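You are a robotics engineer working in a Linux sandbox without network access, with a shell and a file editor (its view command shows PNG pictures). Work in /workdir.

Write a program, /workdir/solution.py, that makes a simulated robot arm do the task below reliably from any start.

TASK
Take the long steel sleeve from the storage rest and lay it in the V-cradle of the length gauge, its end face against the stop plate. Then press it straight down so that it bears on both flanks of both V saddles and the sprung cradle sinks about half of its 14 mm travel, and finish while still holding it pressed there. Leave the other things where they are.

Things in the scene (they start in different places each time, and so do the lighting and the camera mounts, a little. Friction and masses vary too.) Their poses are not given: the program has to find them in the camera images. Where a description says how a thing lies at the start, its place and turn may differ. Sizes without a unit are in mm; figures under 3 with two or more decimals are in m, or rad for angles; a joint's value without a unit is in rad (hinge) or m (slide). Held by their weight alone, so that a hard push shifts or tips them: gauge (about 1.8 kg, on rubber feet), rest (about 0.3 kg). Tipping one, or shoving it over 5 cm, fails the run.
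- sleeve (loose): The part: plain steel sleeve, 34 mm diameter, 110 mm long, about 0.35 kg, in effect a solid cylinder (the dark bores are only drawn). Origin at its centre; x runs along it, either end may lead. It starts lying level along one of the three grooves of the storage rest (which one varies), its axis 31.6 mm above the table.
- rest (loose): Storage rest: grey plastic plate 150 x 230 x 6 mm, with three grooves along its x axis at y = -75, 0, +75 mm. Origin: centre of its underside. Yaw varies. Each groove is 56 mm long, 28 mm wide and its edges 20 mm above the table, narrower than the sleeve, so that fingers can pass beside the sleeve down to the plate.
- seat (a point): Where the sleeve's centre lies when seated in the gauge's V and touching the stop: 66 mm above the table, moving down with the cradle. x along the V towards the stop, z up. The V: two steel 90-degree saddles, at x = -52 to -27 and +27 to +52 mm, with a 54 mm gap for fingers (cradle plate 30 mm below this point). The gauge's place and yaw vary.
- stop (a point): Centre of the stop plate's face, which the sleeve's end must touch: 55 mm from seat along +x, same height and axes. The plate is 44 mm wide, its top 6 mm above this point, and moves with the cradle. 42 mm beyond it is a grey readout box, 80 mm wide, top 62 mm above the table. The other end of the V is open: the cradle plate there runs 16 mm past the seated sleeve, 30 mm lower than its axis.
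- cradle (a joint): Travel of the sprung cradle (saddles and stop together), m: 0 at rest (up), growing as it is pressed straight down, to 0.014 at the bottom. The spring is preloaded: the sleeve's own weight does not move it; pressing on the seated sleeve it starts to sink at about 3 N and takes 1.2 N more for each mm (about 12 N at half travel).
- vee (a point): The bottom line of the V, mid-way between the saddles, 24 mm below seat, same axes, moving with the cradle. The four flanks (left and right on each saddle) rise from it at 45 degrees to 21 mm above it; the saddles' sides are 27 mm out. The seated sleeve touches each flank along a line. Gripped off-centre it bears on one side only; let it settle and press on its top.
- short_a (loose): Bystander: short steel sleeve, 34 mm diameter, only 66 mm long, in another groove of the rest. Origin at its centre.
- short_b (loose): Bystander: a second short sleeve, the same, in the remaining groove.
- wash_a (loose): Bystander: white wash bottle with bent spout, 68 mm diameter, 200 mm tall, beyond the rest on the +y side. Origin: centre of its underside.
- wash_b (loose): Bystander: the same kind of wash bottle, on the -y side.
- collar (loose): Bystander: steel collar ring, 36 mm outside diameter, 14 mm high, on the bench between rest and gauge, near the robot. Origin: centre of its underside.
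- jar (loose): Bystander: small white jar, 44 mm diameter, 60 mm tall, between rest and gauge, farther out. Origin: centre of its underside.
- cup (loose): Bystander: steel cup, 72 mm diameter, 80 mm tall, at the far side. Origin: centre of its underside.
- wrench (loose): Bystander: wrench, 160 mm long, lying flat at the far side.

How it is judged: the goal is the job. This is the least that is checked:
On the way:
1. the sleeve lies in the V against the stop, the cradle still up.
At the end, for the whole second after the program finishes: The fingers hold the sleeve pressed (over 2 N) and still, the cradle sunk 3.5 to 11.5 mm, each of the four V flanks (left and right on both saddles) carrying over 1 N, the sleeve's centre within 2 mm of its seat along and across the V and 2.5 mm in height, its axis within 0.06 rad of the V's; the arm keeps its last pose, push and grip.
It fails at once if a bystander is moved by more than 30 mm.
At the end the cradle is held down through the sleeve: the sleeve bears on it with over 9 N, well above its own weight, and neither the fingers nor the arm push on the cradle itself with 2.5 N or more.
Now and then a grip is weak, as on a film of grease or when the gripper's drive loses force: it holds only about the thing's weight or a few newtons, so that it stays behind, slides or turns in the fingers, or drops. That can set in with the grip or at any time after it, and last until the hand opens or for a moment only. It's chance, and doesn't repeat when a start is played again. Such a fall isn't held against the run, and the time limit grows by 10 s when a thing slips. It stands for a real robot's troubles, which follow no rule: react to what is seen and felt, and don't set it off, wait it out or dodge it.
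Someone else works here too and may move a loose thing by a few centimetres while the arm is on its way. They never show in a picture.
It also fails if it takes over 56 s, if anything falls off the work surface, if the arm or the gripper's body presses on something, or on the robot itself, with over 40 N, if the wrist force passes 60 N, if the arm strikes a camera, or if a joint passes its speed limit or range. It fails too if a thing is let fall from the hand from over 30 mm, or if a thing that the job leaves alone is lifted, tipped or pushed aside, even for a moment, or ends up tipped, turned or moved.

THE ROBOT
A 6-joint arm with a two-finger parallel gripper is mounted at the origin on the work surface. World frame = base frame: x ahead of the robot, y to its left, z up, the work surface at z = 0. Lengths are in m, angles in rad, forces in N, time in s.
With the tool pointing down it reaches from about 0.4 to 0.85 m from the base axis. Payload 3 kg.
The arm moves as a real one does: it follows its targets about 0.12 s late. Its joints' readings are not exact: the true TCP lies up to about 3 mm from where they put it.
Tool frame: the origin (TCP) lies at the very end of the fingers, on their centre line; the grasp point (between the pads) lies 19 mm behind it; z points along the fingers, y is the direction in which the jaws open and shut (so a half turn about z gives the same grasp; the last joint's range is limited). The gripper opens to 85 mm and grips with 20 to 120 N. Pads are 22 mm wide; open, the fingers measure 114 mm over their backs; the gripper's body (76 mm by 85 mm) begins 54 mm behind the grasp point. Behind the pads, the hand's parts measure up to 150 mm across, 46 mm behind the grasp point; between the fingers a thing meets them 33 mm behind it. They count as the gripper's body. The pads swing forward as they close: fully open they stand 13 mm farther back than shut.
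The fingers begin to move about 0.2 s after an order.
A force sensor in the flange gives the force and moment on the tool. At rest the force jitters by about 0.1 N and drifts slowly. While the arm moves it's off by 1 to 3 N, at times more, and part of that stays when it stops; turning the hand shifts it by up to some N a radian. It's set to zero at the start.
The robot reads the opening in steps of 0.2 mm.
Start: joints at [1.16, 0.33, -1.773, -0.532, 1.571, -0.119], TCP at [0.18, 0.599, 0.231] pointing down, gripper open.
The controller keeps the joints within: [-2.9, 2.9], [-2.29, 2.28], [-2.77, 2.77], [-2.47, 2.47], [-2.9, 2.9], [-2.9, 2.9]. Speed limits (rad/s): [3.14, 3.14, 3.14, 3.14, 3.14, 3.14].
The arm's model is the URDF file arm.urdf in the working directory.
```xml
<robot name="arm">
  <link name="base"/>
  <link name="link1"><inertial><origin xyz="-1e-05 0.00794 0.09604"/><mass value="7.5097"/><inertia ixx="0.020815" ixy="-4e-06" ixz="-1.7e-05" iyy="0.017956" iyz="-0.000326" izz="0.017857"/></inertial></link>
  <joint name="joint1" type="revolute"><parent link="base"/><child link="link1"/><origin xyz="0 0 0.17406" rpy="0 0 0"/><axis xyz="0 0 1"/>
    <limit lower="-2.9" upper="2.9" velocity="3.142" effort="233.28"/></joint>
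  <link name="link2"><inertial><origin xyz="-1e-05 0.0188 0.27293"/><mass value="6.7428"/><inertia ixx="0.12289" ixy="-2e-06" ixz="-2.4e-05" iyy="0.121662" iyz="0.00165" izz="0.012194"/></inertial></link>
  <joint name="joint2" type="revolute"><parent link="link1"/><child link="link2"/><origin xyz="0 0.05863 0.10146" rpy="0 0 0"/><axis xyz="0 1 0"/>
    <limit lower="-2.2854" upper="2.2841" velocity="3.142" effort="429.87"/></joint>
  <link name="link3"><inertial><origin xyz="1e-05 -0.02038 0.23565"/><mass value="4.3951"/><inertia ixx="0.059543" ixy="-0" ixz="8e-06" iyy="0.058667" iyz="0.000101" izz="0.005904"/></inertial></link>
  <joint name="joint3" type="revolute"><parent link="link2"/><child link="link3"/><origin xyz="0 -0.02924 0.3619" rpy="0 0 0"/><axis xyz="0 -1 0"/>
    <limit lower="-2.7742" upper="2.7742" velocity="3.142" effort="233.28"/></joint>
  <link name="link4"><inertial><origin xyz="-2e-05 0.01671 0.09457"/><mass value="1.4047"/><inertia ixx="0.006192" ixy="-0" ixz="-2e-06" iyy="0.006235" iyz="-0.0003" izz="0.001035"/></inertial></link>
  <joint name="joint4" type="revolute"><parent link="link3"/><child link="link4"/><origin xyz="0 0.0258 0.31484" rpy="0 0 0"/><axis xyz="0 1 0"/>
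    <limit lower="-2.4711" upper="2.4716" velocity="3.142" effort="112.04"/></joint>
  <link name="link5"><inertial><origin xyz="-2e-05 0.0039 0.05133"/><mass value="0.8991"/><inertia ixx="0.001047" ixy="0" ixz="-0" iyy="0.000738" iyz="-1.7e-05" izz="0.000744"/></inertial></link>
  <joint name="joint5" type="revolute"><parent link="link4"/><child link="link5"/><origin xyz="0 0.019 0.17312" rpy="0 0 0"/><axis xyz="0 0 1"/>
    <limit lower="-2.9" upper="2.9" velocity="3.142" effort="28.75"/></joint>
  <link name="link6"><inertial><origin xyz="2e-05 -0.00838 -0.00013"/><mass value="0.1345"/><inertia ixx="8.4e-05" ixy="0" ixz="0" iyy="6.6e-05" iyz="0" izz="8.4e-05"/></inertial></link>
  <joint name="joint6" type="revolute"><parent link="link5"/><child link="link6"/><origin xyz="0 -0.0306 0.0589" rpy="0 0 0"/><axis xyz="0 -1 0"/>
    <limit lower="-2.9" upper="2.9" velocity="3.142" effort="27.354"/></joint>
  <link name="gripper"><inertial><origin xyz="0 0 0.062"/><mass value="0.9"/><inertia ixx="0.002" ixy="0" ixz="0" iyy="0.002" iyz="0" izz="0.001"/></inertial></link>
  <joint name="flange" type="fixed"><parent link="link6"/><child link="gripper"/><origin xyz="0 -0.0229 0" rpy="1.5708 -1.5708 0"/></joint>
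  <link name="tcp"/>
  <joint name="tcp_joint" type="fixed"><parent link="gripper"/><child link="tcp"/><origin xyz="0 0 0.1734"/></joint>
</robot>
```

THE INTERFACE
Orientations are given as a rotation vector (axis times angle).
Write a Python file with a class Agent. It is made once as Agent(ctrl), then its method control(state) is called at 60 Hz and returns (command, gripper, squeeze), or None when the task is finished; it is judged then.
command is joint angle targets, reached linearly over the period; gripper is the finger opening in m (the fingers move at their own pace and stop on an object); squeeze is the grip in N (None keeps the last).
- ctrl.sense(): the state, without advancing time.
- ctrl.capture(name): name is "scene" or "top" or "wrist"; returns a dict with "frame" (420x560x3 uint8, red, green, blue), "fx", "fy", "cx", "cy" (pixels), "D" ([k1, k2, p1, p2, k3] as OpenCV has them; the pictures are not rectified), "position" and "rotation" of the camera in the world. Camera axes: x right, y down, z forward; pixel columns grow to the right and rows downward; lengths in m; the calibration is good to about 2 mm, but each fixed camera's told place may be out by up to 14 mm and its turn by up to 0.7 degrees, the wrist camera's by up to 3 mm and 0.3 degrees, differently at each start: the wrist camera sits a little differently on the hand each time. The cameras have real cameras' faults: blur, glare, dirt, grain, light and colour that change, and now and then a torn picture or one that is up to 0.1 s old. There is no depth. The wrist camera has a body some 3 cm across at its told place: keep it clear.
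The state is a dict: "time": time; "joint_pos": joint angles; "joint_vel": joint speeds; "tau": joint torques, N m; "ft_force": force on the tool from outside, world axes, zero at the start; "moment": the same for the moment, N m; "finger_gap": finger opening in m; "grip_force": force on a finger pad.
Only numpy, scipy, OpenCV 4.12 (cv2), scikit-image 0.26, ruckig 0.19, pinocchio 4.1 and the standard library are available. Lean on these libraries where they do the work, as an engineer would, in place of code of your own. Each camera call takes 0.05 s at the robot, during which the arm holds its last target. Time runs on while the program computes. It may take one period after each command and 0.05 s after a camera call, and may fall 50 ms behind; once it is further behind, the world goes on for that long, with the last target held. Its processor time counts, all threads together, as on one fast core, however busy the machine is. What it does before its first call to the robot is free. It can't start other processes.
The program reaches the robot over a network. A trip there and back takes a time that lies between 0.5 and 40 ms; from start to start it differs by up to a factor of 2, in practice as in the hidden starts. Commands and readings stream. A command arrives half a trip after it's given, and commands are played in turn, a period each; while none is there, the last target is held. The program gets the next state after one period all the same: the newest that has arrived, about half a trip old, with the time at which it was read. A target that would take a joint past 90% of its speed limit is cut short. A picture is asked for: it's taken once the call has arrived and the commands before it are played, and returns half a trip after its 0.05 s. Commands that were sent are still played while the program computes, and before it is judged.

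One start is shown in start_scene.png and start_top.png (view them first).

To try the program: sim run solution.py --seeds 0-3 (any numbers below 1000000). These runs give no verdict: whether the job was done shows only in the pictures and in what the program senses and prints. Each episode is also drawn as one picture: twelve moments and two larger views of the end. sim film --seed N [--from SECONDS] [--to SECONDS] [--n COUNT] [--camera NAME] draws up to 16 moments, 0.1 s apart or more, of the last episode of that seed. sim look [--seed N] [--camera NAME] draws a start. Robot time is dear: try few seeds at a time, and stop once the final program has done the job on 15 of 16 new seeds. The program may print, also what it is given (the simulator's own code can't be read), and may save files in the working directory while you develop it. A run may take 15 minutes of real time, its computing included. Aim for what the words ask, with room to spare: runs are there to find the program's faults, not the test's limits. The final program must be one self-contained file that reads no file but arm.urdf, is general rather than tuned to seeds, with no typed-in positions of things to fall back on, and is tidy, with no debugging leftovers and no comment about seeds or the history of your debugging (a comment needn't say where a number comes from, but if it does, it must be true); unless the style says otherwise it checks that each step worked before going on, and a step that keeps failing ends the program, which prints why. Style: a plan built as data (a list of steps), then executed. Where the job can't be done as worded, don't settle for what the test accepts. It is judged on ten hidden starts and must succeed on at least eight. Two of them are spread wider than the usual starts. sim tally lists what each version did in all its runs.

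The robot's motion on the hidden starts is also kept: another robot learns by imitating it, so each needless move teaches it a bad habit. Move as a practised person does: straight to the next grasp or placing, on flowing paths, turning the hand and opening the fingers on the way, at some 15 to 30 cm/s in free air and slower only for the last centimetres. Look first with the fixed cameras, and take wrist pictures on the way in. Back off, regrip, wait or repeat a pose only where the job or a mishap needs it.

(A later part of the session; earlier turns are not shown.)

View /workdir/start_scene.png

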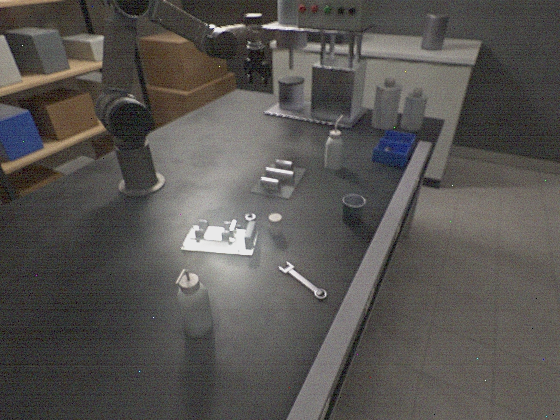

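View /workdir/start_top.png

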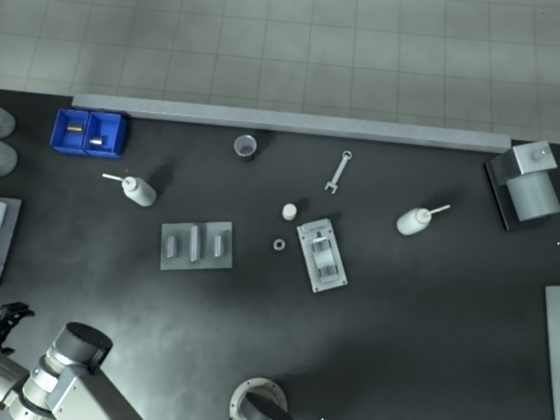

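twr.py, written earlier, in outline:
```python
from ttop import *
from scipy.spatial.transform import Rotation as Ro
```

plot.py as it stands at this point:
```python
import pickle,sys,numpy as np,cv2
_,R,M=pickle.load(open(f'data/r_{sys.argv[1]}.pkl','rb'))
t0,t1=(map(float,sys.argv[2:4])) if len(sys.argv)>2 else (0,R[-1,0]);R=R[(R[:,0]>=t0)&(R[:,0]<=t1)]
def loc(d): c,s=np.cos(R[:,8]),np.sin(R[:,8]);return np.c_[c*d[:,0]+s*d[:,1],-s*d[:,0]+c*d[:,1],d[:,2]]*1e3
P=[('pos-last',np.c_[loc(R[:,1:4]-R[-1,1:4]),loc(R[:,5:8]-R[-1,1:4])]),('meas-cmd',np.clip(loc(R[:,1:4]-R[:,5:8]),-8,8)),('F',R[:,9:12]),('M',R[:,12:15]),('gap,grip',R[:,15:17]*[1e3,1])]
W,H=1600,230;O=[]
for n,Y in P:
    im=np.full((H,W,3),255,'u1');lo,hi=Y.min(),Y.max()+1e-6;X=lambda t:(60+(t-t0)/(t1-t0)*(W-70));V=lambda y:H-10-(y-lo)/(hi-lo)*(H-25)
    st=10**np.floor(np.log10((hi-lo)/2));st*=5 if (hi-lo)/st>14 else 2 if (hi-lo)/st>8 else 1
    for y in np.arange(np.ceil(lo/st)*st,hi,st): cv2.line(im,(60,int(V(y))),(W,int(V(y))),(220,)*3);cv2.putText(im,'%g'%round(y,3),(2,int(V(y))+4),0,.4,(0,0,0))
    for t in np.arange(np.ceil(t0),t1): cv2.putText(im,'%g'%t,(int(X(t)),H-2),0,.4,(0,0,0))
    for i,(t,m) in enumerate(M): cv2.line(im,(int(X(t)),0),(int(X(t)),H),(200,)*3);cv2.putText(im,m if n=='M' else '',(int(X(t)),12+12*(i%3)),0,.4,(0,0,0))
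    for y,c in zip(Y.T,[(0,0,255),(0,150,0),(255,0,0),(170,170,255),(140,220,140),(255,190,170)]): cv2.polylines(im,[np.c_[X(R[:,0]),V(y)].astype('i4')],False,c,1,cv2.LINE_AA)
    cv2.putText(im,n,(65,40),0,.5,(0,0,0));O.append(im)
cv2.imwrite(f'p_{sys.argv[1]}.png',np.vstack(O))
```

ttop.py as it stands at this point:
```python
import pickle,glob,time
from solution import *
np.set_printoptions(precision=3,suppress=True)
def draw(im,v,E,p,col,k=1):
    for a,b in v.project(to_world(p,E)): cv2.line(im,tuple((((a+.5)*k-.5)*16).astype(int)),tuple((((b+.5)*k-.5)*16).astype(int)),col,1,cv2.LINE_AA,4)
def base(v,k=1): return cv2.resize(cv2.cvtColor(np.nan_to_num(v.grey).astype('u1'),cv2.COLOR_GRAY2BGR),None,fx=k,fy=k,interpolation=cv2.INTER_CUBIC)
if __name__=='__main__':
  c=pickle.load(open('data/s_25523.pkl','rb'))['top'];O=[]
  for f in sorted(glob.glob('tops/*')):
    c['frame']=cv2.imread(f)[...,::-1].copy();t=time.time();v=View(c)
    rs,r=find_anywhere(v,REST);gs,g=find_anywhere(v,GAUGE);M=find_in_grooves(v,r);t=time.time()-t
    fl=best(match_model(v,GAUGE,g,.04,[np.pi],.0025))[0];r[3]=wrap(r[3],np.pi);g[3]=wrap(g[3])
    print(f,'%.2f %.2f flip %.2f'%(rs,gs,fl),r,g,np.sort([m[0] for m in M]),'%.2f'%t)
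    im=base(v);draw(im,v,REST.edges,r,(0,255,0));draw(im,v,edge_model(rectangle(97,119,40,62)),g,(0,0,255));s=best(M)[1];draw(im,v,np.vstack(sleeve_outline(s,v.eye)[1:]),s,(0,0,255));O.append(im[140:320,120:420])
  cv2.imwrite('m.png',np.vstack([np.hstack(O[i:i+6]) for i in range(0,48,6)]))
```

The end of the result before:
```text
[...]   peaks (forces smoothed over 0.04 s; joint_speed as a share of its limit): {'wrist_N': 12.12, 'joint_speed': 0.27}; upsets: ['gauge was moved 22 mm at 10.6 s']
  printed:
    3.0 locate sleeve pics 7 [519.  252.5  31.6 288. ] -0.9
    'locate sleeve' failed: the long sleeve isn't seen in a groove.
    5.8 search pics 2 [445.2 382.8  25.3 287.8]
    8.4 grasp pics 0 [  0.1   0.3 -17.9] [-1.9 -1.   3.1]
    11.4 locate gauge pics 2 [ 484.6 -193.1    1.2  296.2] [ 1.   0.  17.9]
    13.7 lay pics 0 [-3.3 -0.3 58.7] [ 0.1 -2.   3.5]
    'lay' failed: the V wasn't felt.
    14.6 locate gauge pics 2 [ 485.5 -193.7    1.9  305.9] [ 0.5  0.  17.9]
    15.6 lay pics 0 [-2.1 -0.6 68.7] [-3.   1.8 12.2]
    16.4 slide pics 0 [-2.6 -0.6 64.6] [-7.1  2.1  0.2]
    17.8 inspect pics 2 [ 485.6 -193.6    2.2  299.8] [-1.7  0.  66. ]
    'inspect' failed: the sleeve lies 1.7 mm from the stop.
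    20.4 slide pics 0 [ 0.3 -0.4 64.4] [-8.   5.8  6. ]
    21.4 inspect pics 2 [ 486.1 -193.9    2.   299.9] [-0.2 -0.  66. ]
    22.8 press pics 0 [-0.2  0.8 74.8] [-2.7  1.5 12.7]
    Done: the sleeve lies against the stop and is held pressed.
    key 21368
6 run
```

```bash
cd /workdir; python - <<'E'
from twr import *
S=pickle.load(open('data/r_21368.pkl','rb'))[0];O=[]
print([(i,s['step']) for i,s in enumerate(S)])
v=View(S[0]);sc,r=find_anywhere(v,REST);M=find_in_grooves(v,r);print(sc,r,[m[0] for m in M]);im=base(v,3);draw(im,v,REST.edges,r,(0,255,0),3);O.append(im[480:900,300:860])
for i in (1,2,8,9):
    c=S[i];v=View(c);im=base(v);hide_hand(v,hand(c),c['state']['finger_gap']);p,s=find_near(v,REST,r);M=find_in_grooves(v,p);print(p,s,[m[0] for m in M]);draw(im,v,REST.edges,p,(0,255,0));O.append(im)
O+=[S[i]['frame'][...,::-1] for i in (11,13,15,17)]
cv2.imwrite('m.png',np.vstack([np.hstack(O[i:i+3]) for i in range(0,9,3)]))
E
python plot.py 21368 8 18
```

View /workdir/m.png

View /workdir/p_21368.png

```text
[(0, 'survey'), (1, 'locate sleeve'), (2, 'locate sleeve'), (3, 'locate sleeve'), (4, 'locate sleeve'), (5, 'locate sleeve'), (6, 'locate sleeve'), (7, 'locate sleeve'), (8, 'search'), (9, 'search'), (10, 'locate gauge'), (11, 'locate gauge'), (12, 'locate gauge'), (13, 'locate gauge'), (14, 'inspect'), (15, 'inspect'), (16, 'inspect'), (17, 'inspect')]
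0.811279833316803 [0.488 0.321 0.    0.288] [0.39632803201675415, 0.37039870023727417, 0.36077451705932617]
[ 0.472  0.312 -0.001  0.295] 0.9583333333333334 [0.07739695906639099, 0.1475098431110382, 0.25050103664398193]
[ 0.472  0.312 -0.001  0.295] 0.9583333333333334 [0.09156820178031921, 0.1407337188720703, 0.26587429642677307]
[ 0.472  0.312 -0.001  0.292] 1.0 [0.0813332349061966, 0.066236212849617, 0.7390673160552979]
[ 0.472  0.312 -0.001  0.292] 1.0 [0.07134336978197098, 0.36101052165031433, 0.867684543132782]
```

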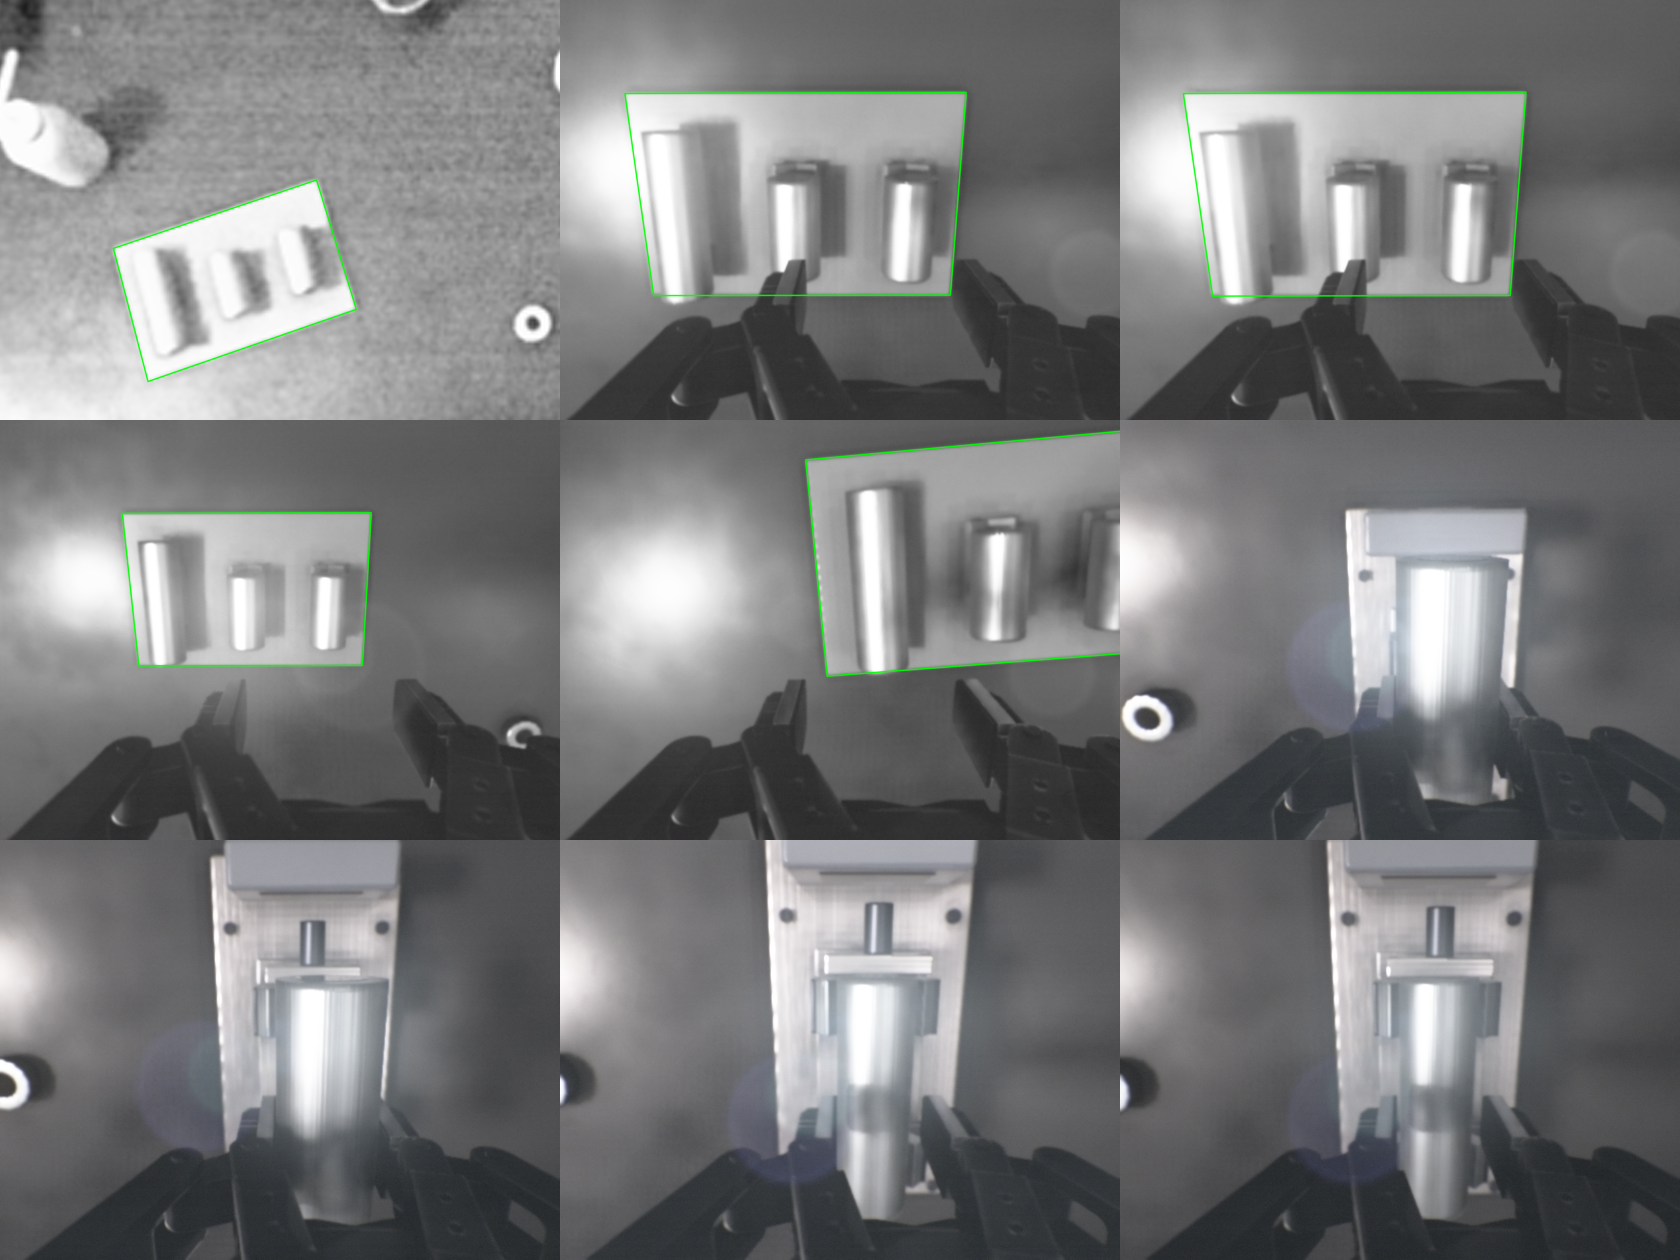

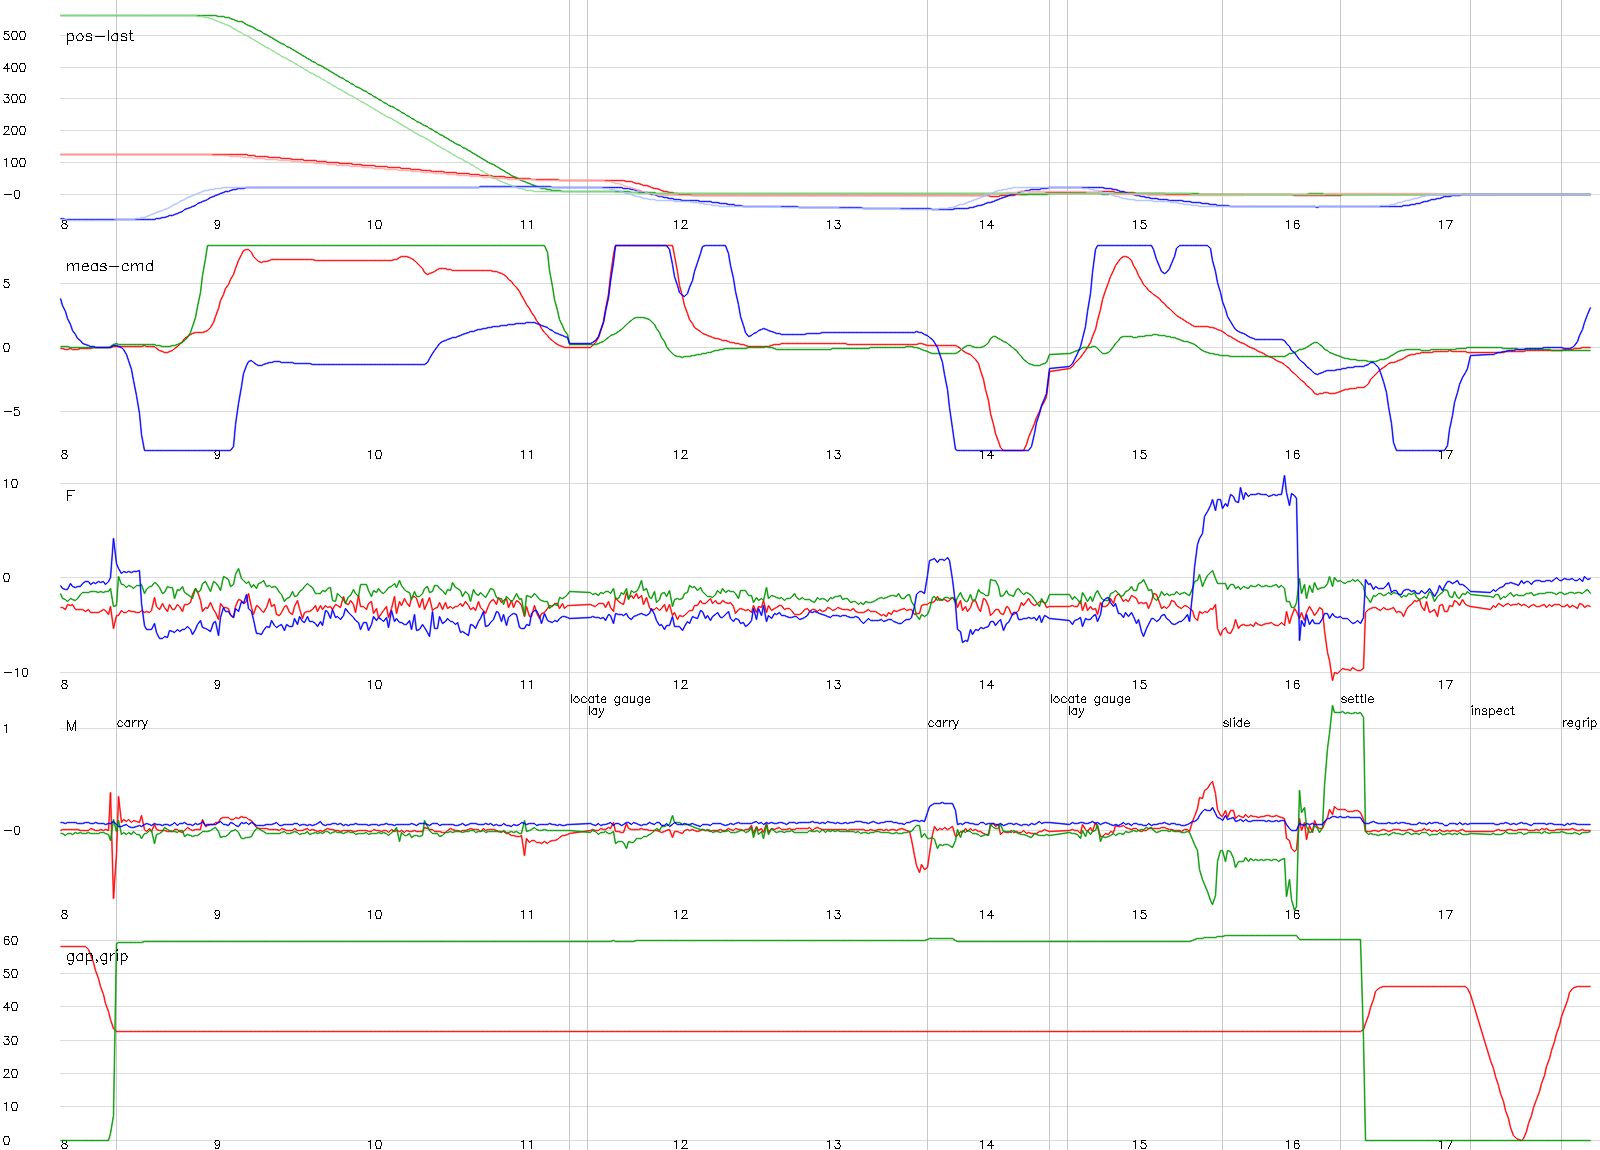

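```bash
cd /workdir; cat > tgr.py <<'E'
from twr import *
def lengths(view,rest):
    cell=2*MM;image=view.smoothed(rest,cell);out=[]
    for y in GROOVES:
        level=view.level_map(image,shifted(rest,0,y,GROOVE_HEIGHT),np.array([42,11]),cell)
        across=cv2.patchNaNs(cv2.Sobel(level,cv2.CV_32F,0,1))
        mid=across[:,36:49].mean(axis=1)
        out.append(np.clip((mid@across/(mid@mid)-.25)/.5,0,1).sum()*cell)
    return np.array(out)
c0=pickle.load(open('data/s_25523.pkl','rb'))['top']
C=[dict(c0,frame=cv2.imread(f)[...,::-1].copy()) for f in sorted(glob.glob('tops/*'))]
RS=[pickle.load(open(f,'rb'))[0] for f in sorted(glob.glob('data/r_*'))]
for c in C+[S[0] for S in RS]:
    v=View(c);r=find_anywhere(v,REST)[1];s=np.array([m[0] for m in find_in_grooves(v,r)]);L=lengths(v,r);o=np.argsort(L)
    if L[o[2]]-L[o[1]]<.028 or s[o[2]]-s[o[:2]].max()<.15:print(L[o]*1e3,s[o])
print('wrist');O=[]
for S in RS:
    r=find_anywhere(View(S[0]),REST)[1];g=find_anywhere(View(S[0]),GAUGE)[1];c=S[2];v=View(c);hide_hand(v,hand(c),c['state']['finger_gap']);r,sh=find_near(v,REST,r);print(lengths(v,r)*1e3,np.array([m[0] for m in find_in_grooves(v,r)]),round(sh,2))
    c=S[-1];v=View(c);im=base(v,2);hide_hand(v,hand(c),c['state']['finger_gap']);g=at_height(hand(c),0);u=View(c);hide_sleeve(v,shifted(g,z=.066));g,sh=find_near(v,GAUGE,g);draw(im,v,GAUGE.edges,g,(0,255,0),2)
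    im=im[:400,400:840].copy();cv2.putText(im,'%.1f %.2f'%(front_end_offset(u,shifted(g,z=.066))*1e3,sh),(5,390),0,.7,(0,0,255),2);O.append(im)
cv2.imwrite('m.png',np.vstack([np.hstack(O[i:i+5]) for i in (0,5)]))
E
python tgr.py
```

View /workdir/m.png

```text
[ 61.287  66.249 104.81 ] [0.169 0.336 0.43 ]
[ 64.267  66.093 109.101] [0.225 0.425 0.509]
[ 62.562  63.049 103.265] [0.37  0.396 0.361]
wrist
[67.883 40.422 94.994] [0.092 0.141 0.266] 0.96
[115.379  68.846  69.392] [0.644 0.392 0.385] 1.0
[ 69.381 118.287  70.21 ] [0.259 0.674 0.461] 0.97
[115.541  68.129  68.436] [0.787 0.333 0.398] 1.0
[ 67.297 110.066  68.186] [0.274 0.726 0.194] 1.0
[107.52   68.197  67.494] [0.822 0.183 0.182] 1.0
[117.534  69.338  70.121] [0.751 0.406 0.354] 1.0
[110.993  67.507  66.543] [0.761 0.392 0.436] 0.97
[ 62.636 113.713  68.8  ] [0.216 0.849 0.099] 1.0
[37.031 27.541 58.152] [0.178 0.311 0.439] 1.0
```

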